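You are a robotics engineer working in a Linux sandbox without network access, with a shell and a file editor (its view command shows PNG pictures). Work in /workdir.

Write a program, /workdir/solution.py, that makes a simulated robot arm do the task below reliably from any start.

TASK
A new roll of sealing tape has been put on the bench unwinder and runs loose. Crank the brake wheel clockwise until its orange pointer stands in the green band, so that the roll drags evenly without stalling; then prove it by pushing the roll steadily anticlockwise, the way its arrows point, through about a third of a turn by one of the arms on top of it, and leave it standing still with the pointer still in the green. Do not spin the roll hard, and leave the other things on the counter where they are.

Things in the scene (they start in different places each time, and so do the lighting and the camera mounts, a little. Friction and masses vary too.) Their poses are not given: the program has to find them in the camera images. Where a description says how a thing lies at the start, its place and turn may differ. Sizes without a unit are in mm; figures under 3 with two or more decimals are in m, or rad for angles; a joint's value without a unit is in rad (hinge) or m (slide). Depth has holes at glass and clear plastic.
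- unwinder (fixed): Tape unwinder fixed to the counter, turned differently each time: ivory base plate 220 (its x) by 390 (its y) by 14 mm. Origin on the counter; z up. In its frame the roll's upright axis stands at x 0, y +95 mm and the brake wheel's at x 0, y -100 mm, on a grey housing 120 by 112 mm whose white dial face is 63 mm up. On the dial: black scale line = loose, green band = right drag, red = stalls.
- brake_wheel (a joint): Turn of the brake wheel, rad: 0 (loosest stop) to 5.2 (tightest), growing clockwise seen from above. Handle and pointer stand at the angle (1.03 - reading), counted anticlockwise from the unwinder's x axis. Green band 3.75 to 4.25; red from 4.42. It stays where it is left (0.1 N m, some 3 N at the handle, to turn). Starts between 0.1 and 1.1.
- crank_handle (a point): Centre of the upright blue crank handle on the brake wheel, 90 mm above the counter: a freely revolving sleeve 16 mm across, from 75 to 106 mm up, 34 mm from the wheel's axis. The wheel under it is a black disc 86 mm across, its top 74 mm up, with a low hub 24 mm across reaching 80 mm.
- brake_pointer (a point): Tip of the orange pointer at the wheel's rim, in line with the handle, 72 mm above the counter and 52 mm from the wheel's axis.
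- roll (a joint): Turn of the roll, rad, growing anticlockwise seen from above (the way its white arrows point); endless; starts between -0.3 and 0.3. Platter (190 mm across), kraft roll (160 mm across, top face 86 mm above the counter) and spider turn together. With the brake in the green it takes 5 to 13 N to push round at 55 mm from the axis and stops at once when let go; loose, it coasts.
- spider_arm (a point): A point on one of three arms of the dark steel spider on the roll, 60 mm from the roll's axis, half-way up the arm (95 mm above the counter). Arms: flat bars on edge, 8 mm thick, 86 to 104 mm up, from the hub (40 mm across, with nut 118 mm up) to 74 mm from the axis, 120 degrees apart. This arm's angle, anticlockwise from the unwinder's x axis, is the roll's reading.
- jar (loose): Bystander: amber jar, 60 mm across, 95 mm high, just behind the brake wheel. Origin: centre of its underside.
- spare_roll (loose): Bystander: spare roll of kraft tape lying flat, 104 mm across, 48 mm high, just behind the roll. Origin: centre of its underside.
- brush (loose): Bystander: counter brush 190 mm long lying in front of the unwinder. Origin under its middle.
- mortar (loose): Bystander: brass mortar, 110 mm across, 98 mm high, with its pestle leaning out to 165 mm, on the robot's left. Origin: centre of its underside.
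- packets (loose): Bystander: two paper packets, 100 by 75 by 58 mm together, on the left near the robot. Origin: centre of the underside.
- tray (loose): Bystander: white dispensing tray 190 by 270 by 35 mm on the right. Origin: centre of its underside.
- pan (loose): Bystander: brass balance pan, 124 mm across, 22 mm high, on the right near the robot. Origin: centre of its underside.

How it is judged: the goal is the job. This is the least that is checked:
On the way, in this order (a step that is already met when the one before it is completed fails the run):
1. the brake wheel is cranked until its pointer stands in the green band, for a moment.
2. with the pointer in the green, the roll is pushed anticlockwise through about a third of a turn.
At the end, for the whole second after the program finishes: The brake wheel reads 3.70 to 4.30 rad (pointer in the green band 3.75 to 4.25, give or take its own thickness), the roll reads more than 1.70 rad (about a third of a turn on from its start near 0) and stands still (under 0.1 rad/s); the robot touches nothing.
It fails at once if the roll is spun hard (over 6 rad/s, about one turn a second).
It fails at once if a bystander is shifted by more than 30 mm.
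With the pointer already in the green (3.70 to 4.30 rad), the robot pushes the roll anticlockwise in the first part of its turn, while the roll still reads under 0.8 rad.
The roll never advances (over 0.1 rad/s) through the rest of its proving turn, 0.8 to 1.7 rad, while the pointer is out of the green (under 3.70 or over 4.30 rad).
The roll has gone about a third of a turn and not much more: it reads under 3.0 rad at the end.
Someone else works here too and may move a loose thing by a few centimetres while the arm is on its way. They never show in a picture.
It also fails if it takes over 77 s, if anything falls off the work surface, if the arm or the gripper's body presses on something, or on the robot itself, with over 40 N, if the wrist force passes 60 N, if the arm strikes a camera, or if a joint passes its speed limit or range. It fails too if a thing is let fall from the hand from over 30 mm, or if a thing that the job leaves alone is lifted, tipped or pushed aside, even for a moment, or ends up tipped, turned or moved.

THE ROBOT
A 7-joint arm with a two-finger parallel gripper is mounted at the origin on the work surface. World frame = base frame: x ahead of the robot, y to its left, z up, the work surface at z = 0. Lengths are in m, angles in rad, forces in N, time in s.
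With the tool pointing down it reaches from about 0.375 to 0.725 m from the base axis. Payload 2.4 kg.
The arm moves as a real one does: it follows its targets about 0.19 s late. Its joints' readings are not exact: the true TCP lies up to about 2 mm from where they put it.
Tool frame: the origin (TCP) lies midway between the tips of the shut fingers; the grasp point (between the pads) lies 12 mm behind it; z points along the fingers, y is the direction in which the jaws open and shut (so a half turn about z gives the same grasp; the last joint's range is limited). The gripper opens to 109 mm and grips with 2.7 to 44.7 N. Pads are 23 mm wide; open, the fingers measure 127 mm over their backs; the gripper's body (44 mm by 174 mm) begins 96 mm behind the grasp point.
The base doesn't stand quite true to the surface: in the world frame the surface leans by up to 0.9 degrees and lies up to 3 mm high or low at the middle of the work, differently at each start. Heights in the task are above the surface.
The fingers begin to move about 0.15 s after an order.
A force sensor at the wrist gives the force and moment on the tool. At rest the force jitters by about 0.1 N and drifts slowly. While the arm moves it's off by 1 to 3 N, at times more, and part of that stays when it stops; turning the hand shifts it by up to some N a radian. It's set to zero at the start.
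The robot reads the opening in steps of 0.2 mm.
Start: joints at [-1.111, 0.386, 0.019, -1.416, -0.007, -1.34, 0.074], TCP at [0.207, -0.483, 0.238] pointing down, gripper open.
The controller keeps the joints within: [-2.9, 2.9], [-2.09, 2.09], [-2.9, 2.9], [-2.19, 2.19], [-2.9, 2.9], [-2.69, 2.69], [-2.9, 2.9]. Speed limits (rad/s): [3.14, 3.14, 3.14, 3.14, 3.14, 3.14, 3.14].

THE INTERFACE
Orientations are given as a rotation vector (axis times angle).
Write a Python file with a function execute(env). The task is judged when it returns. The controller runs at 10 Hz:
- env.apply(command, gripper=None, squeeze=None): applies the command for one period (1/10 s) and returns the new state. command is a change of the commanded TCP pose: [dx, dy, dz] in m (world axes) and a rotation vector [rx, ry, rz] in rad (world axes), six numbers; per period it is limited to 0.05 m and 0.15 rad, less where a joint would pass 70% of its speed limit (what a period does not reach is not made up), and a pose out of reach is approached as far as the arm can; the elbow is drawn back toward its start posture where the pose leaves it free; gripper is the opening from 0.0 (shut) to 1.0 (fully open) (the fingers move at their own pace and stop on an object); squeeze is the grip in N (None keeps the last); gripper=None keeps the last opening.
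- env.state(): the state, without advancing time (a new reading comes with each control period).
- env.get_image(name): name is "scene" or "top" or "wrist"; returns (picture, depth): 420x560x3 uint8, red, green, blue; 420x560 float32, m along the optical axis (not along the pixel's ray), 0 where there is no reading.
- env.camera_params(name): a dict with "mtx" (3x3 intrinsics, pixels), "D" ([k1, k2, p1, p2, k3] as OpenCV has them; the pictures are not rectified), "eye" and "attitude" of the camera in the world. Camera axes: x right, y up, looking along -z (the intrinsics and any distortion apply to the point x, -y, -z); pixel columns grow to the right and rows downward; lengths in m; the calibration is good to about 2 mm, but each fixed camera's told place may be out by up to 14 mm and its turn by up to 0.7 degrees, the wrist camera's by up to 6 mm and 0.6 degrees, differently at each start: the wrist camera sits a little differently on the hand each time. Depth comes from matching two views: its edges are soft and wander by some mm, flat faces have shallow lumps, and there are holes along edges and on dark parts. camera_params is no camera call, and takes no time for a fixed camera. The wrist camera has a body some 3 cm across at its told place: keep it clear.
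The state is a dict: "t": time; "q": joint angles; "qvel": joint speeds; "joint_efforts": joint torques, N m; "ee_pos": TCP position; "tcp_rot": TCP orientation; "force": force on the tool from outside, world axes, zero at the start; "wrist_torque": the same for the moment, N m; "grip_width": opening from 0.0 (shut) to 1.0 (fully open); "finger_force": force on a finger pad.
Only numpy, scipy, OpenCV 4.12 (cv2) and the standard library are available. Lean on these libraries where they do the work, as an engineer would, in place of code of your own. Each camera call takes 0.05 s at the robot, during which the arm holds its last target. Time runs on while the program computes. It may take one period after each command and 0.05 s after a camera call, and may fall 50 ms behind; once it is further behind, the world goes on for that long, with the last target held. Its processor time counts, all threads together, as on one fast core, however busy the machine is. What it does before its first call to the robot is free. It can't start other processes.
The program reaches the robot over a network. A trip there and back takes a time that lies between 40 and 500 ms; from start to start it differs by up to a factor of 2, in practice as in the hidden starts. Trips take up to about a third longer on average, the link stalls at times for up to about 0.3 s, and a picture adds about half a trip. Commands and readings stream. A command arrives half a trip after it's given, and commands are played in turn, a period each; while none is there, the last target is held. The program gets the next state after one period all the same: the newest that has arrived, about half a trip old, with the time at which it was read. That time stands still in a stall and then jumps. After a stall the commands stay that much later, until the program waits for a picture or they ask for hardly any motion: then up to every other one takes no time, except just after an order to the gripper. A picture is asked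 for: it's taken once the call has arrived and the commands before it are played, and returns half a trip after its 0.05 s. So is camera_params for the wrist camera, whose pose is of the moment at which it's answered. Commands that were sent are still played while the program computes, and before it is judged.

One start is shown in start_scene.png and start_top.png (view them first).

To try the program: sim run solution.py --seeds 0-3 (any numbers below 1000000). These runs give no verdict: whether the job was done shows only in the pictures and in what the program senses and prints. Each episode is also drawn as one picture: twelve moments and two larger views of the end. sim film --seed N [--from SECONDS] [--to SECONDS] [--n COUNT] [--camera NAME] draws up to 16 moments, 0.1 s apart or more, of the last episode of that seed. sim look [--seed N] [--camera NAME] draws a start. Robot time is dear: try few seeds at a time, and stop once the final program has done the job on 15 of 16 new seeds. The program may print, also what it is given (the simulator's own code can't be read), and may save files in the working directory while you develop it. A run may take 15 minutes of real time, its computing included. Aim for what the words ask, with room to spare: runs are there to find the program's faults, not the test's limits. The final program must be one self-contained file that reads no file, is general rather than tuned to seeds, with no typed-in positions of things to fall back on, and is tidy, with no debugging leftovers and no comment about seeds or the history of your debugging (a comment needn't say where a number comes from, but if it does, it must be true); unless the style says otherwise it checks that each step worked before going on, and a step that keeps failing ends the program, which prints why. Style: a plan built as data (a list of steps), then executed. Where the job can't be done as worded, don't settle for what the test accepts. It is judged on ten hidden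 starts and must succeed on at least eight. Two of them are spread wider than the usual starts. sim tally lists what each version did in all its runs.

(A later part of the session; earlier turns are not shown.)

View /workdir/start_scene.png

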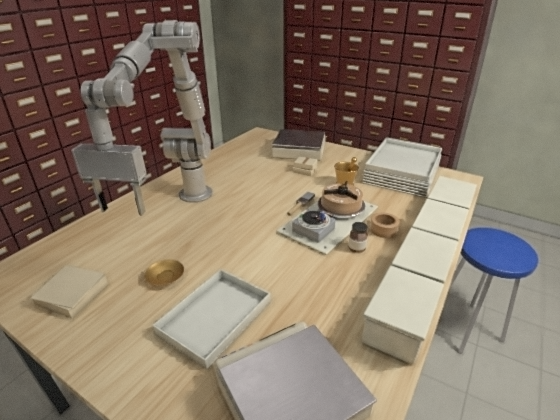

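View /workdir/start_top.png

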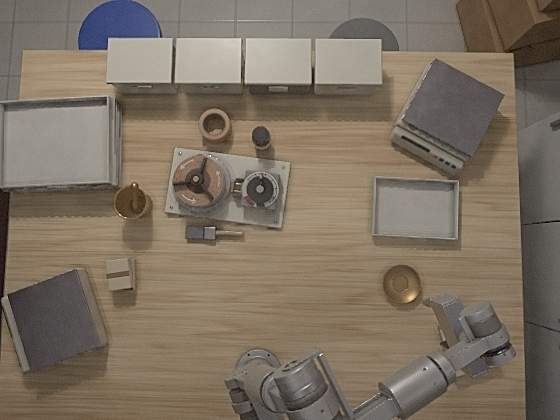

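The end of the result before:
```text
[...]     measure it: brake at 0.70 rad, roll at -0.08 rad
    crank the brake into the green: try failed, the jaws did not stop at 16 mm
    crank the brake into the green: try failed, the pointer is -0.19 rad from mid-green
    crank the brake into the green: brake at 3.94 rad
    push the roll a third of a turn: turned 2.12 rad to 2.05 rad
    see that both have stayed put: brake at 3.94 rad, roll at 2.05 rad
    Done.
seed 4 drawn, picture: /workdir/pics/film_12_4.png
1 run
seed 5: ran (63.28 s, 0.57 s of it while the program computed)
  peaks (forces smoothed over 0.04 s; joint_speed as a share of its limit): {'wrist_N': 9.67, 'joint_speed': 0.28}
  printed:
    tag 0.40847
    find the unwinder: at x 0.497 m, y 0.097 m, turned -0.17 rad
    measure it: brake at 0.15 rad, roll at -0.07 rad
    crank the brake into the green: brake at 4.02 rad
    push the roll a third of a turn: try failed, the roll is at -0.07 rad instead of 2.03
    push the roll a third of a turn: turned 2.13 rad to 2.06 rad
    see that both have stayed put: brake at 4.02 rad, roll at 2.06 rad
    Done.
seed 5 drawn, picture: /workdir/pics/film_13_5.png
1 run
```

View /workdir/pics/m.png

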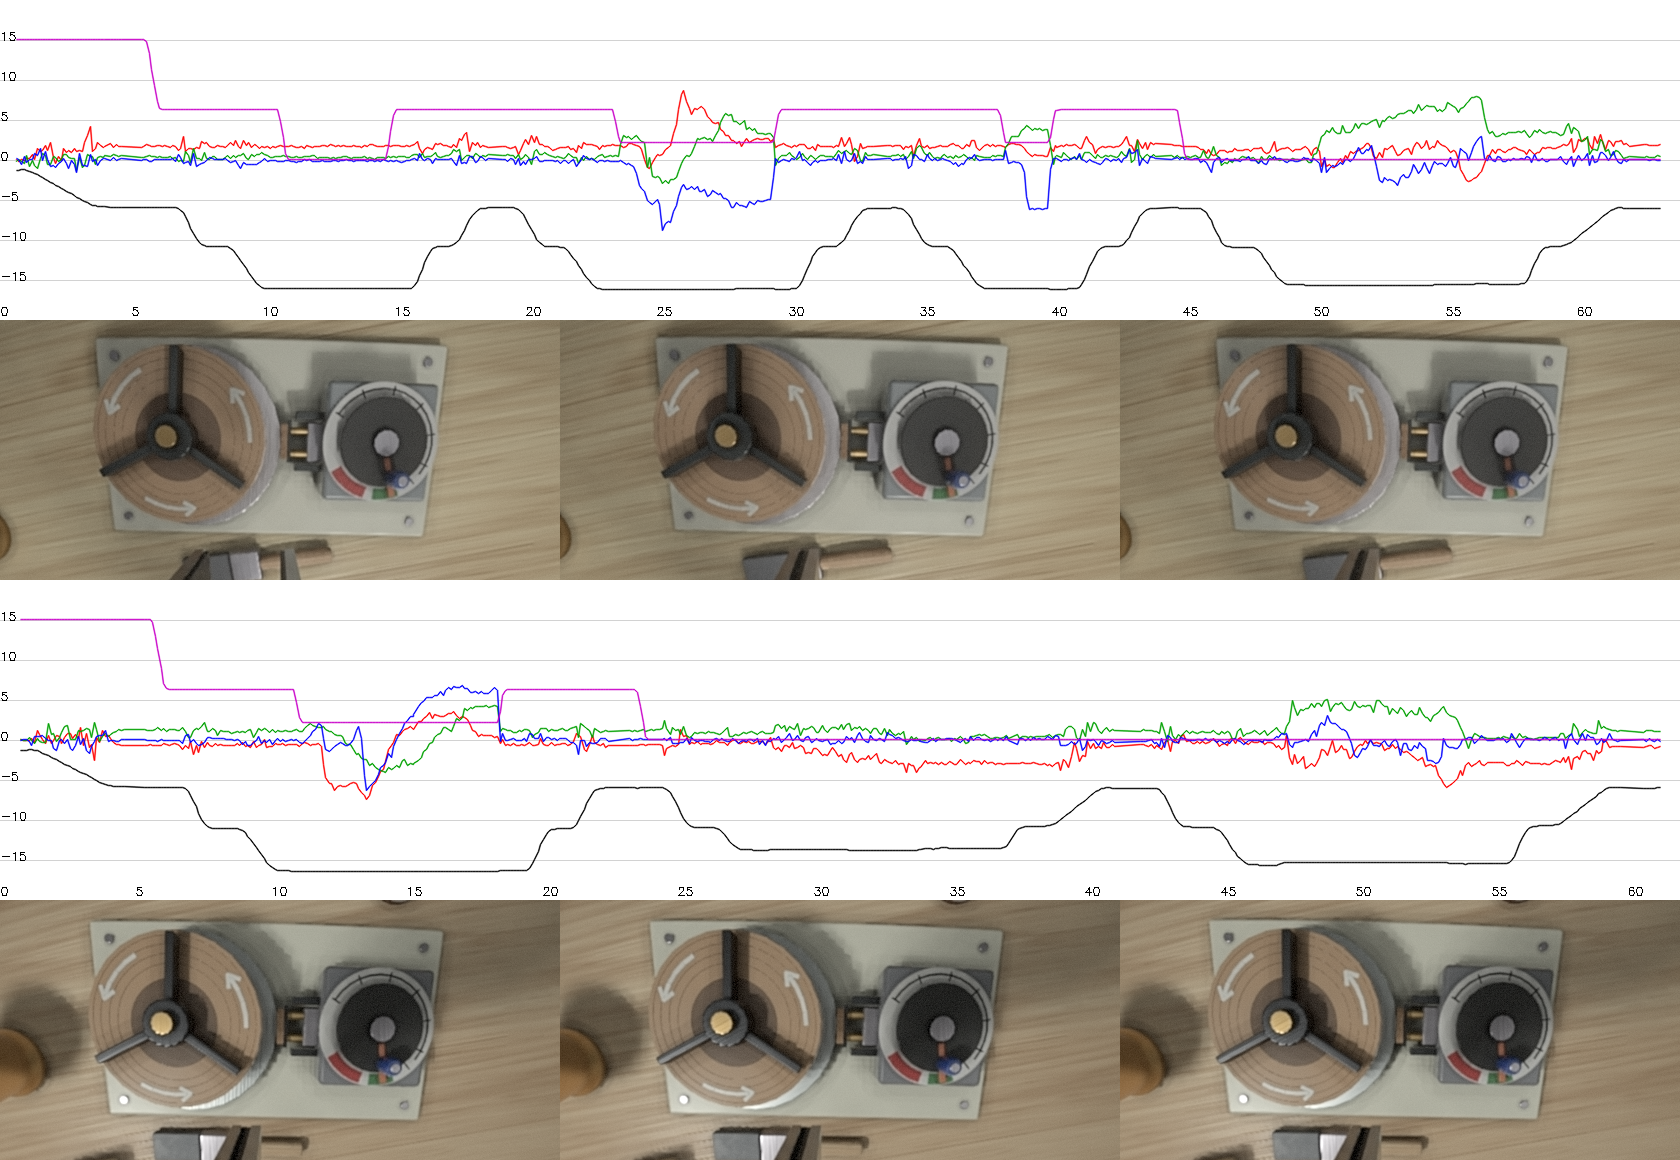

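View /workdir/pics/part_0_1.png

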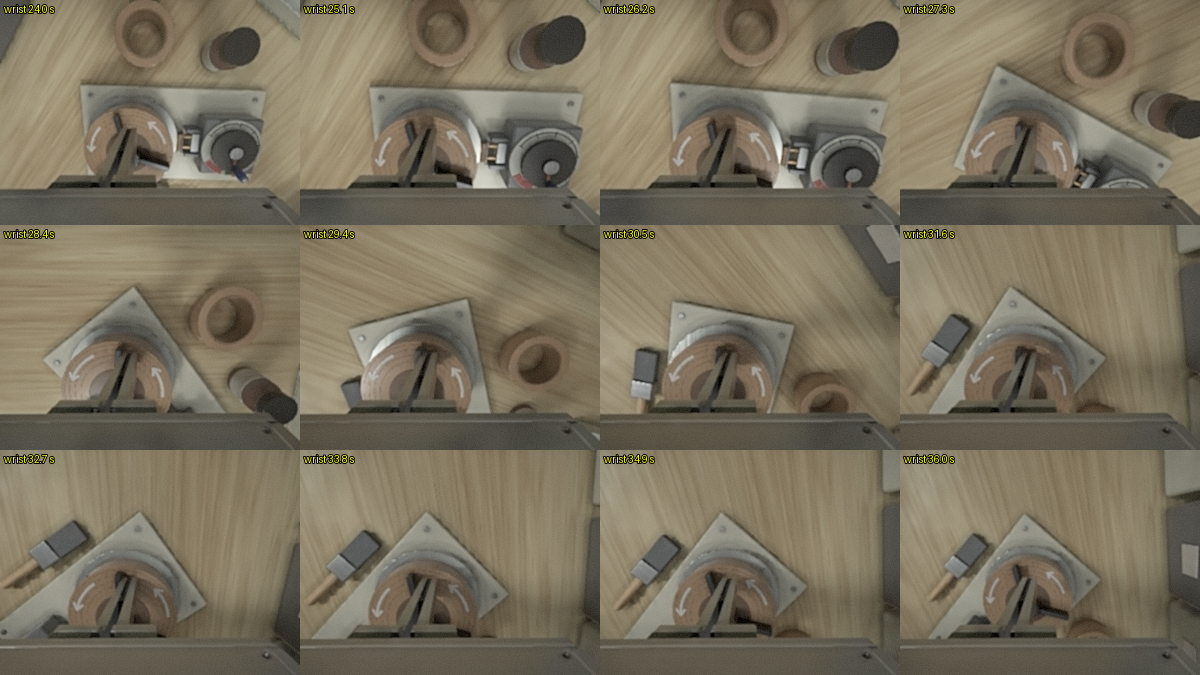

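```bash
cd /workdir; sim run solution.py --seeds 100-105
```

```text
seed 100: ran (42.2 s, 0.51 s of it while the program computed)
  peaks (forces smoothed over 0.04 s; joint_speed as a share of its limit): {'wrist_N': 7.92, 'joint_speed': 0.34}
  printed:
    find the unwinder: at x 0.553 m, y 0.027 m, turned 0.00 rad
    measure it: brake at 1.05 rad, roll at -0.10 rad
    crank the brake into the green: brake at 3.89 rad
    push the roll a third of a turn: turned 2.11 rad to 2.01 rad
    see that both have stayed put: brake at 3.89 rad, roll at 2.01 rad
    Done.
seed 101: ran (45.44 s, 0.51 s of it while the program computed)
  peaks (forces smoothed over 0.04 s; joint_speed as a share of its limit): {'wrist_N': 14.28, 'joint_speed': 0.33}
  printed:
    find the unwinder: at x 0.539 m, y 0.153 m, turned 0.35 rad
    measure it: brake at 0.55 rad, roll at -0.24 rad
    crank the brake into the green: brake at 4.07 rad
    push the roll a third of a turn: turned 2.26 rad to 2.02 rad
    see that both have stayed put: brake at 4.07 rad, roll at 2.02 rad
    Done.
seed 102: ran (42.68 s, 0.53 s of it while the program computed)
  peaks (forces smoothed over 0.04 s; joint_speed as a share of its limit): {'wrist_N': 13.33, 'joint_speed': 0.28}
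  printed:
    find the unwinder: at x 0.574 m, y 0.076 m, turned -0.44 rad
    measure it: brake at 0.77 rad, roll at -0.01 rad
    crank the brake into the green: brake at 4.00 rad
    push the roll a third of a turn: turned 2.11 rad to 2.09 rad
    see that both have stayed put: brake at 4.00 rad, roll at 2.09 rad
    Done.
seed 103: ran (44.27 s, 0.53 s of it while the program computed)
  peaks (forces smoothed over 0.04 s; joint_speed as a share of its limit): {'wrist_N': 9.08, 'joint_speed': 0.34}
  printed:
    find the unwinder: at x 0.553 m, y 0.090 m, turned 0.44 rad
    measure it: brake at 0.95 rad, roll at -0.23 rad
    crank the brake into the green: brake at 3.99 rad
    push the roll a third of a turn: turned 2.26 rad to 2.03 rad
    see that both have stayed put: brake at 3.99 rad, roll at 2.03 rad
    Done.
seed 104: ran (44.05 s, 0.52 s of it while the program computed)
  peaks (forces smoothed over 0.04 s; joint_speed as a share of its limit): {'wrist_N': 14.17, 'joint_speed': 0.3}
  printed:
    find the unwinder: at x 0.476 m, y -0.057 m, turned -0.87 rad
    measure it: brake at 0.47 rad, roll at 0.15 rad
    crank the brake into the green: brake at 3.90 rad
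    push the roll a third of a turn: turned 2.10 rad to 2.25 rad
    see that both have stayed put: brake at 3.90 rad, roll at 2.26 rad
    Done.
seed 105: ran (42.74 s, 0.51 s of it while the program computed)
  peaks (forces smoothed over 0.04 s; joint_speed as a share of its limit): {'wrist_N': 9.7, 'joint_speed': 0.28}
  printed:
    find the unwinder: at x 0.469 m, y -0.015 m, turned -0.17 rad
    measure it: brake at 0.65 rad, roll at -0.19 rad
    crank the brake into the green: brake at 4.03 rad
    push the roll a third of a turn: turned 2.23 rad to 2.04 rad
    see that both have stayed put: brake at 4.03 rad, roll at 2.04 rad
    Done.
seed 100 drawn, picture: /workdir/pics/film_19_100.png
seed 101 drawn, picture: /workdir/pics/film_19_101.png
seed 102 drawn, picture: /workdir/pics/film_19_102.png
seed 103 drawn, picture: /workdir/pics/film_19_103.png
seed 104 drawn, picture: /workdir/pics/film_19_104.png
seed 105 drawn, picture: /workdir/pics/film_19_105.png
6 run
```

View /workdir/pics/film_19_104.png

View /workdir/pics/film_19_101.png

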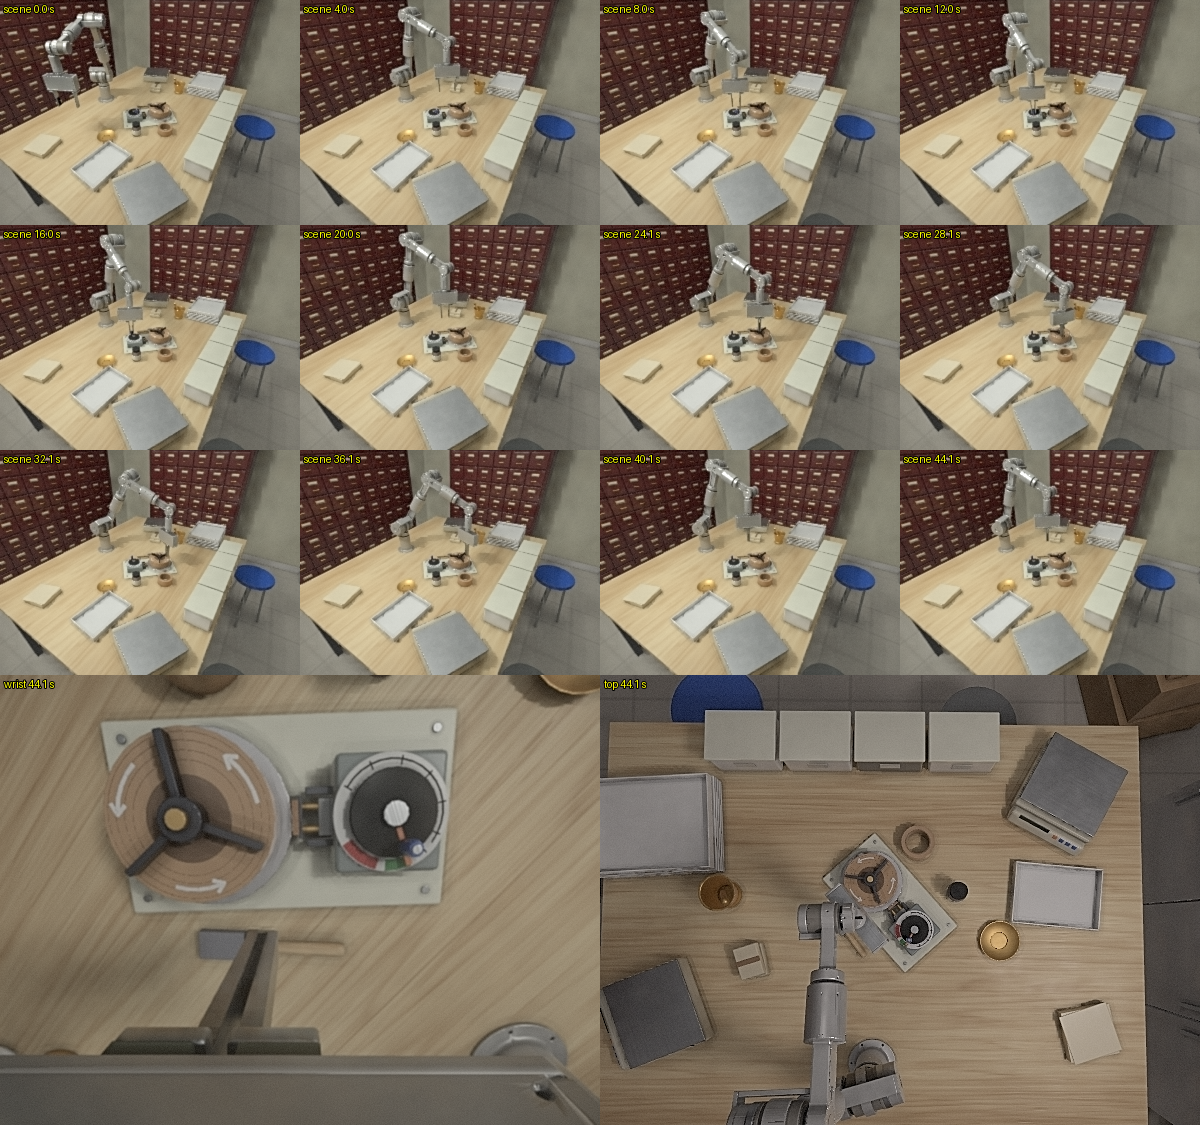

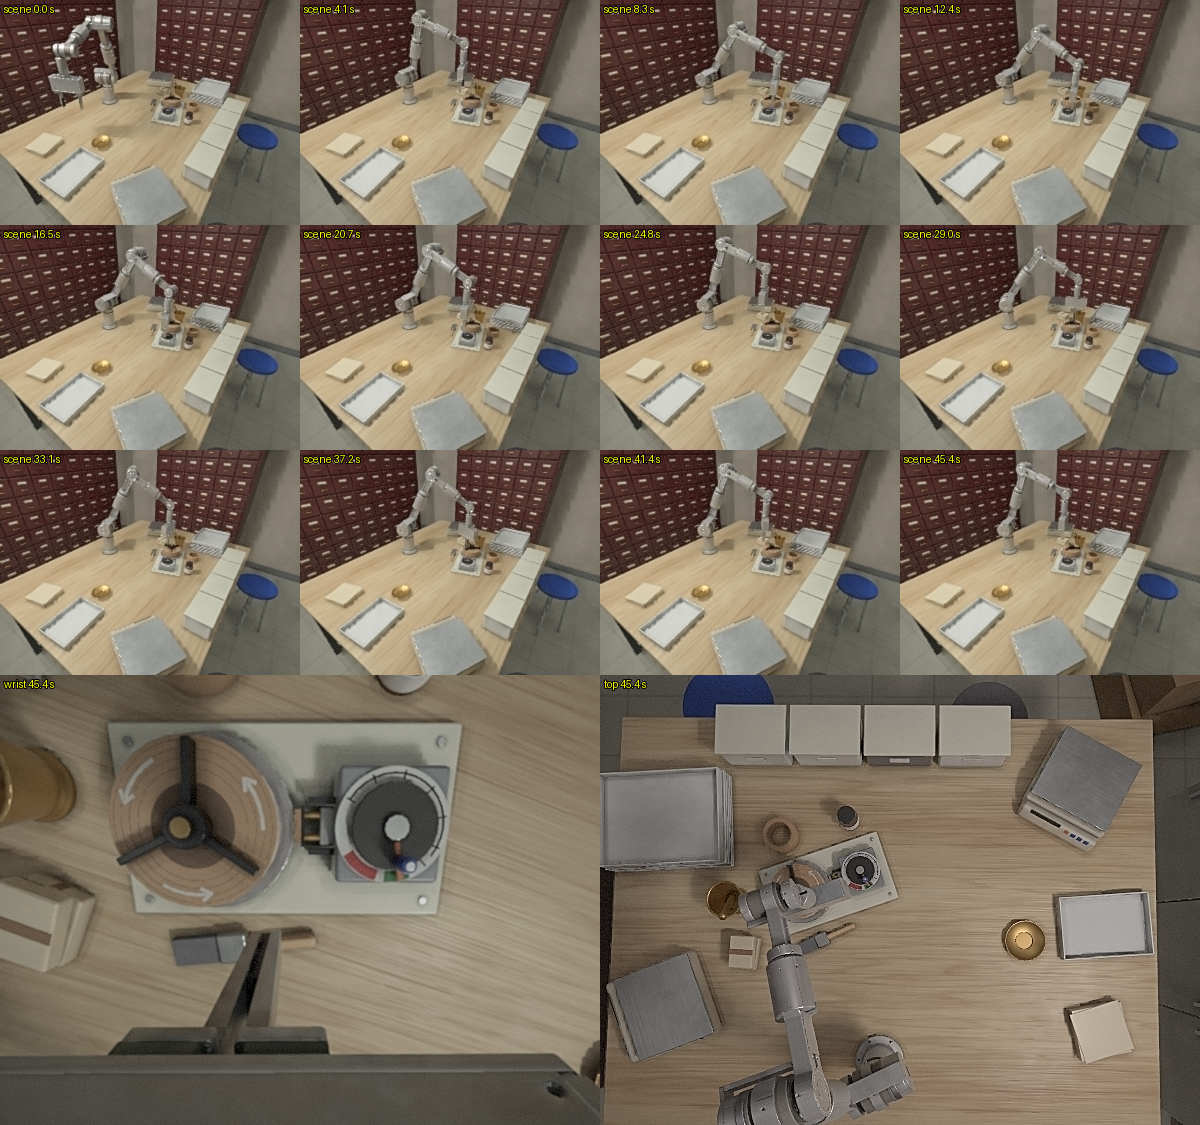

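```bash
cd /workdir; sim run solution.py --seeds 106-110 > o1.txt; cat o1.txt; [ $(grep -c Done o1.txt) = 5 ] && sim run solution.py --seeds 111-115; python3 -c "
import cv2,glob,numpy as np
F=sorted(glob.glob('pics/film_*_1[01][0-9].png'),key=lambda f:f[-7:]);I=[cv2.imread(f) for f in F]
T=[np.hstack([i[690:930,80:480],np.vstack([i[60:180,60:280],i[510:630,960:1180]])]) for i in I]
T+=[T[0]*0]*(18-len(T))
cv2.imwrite('pics/m.png',np.vstack([np.hstack(T[k:k+3]) for k in range(0,18,3)]))"; sim tally
```

View /workdir/pics/m.png

```text
seed 106: ran (43.21 s, 0.53 s of it while the program computed)
  peaks (forces smoothed over 0.04 s; joint_speed as a share of its limit): {'wrist_N': 7.23, 'joint_speed': 0.37}
  printed:
    find the unwinder: at x 0.497 m, y 0.006 m, turned 0.17 rad
    measure it: brake at 1.03 rad, roll at 0.06 rad
    crank the brake into the green: brake at 4.10 rad
    push the roll a third of a turn: turned 2.10 rad to 2.16 rad
    see that both have stayed put: brake at 4.05 rad, roll at 2.16 rad
    Done.
seed 107: ran (28.17 s, 0.31 s of it while the program computed)
  peaks (forces smoothed over 0.04 s; joint_speed as a share of its limit): {'wrist_N': 12.15, 'joint_speed': 0.14}
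  printed:
    find the unwinder: at x 0.602 m, y 0.062 m, turned 0.00 rad
    measure it: brake at 0.75 rad, roll at -0.20 rad
    crank the brake into the green: try failed, the arm did not reach its target
    Stopped, could not crank the brake into the green: the arm did not reach its target
seed 108: ran (43.12 s, 0.52 s of it while the program computed)
  peaks (forces smoothed over 0.04 s; joint_speed as a share of its limit): {'wrist_N': 11.09, 'joint_speed': 0.27}
  printed:
    find the unwinder: at x 0.588 m, y -0.022 m, turned -0.61 rad
    measure it: brake at 0.35 rad, roll at 0.08 rad
    crank the brake into the green: brake at 4.05 rad
    push the roll a third of a turn: turned 2.09 rad to 2.17 rad
    see that both have stayed put: brake at 4.05 rad, roll at 2.17 rad
    Done.
seed 109: ran (42.35 s, 0.53 s of it while the program computed)
  peaks (forces smoothed over 0.04 s; joint_speed as a share of its limit): {'wrist_N': 9.97, 'joint_speed': 0.34}
  printed:
    find the unwinder: at x 0.511 m, y -0.078 m, turned -0.17 rad
    measure it: brake at 0.68 rad, roll at -0.18 rad
    crank the brake into the green: brake at 3.90 rad
    push the roll a third of a turn: turned 2.25 rad to 2.07 rad
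    see that both have stayed put: brake at 3.89 rad, roll at 2.07 rad
    Done.
seed 110: ran (44.26 s, 0.53 s of it while the program computed)
  peaks (forces smoothed over 0.04 s; joint_speed as a share of its limit): {'wrist_N': 10.64, 'joint_speed': 0.36}
  printed:
    find the unwinder: at x 0.497 m, y -0.015 m, turned -0.17 rad
    measure it: brake at 0.15 rad, roll at 0.25 rad
    crank the brake into the green: brake at 4.06 rad
    push the roll a third of a turn: turned 2.14 rad to 2.39 rad
    see that both have stayed put: brake at 4.06 rad, roll at 2.39 rad
    Done.
seed 106 drawn, picture: /workdir/pics/film_24_106.png
seed 107 drawn, picture: /workdir/pics/film_24_107.png
seed 108 drawn, picture: /workdir/pics/film_24_108.png
seed 109 drawn, picture: /workdir/pics/film_24_109.png
seed 110 drawn, picture: /workdir/pics/film_24_110.png
5 run
version 1, probe0.py: 4 runs, on seeds 0-3; peak wrist force 0 N, highest fall 0 mm, largest shift of a thing to be left alone 0 mm
version 2, probe1.py: 2 runs, on seeds 0-1; peak wrist force 1 N, highest fall 0 mm, largest shift of a thing to be left alone 0 mm
version 3, probe2.py: 2 runs, on seeds 2-3; peak wrist force 9 N, highest fall 0 mm, largest shift of a thing to be left alone 0 mm
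version 4, dev.py: 3 runs, on seeds 0-2; peak wrist force 12 N, highest fall 0 mm, largest shift of a thing to be left alone 0 mm
version 5, inj1.py: 1 runs, on seeds 4; peak wrist force 9 N, highest fall 0 mm, largest shift of a thing to be left alone 0 mm
version 6, inj2.py: 1 runs, on seeds 5; peak wrist force 10 N, highest fall 0 mm, largest shift of a thing to be left alone 0 mm
version 7, solution.py as it stands: 11 runs, on seeds 100-110; peak wrist force 14 N, highest fall 0 mm, largest shift of a thing to be left alone 0 mm
```

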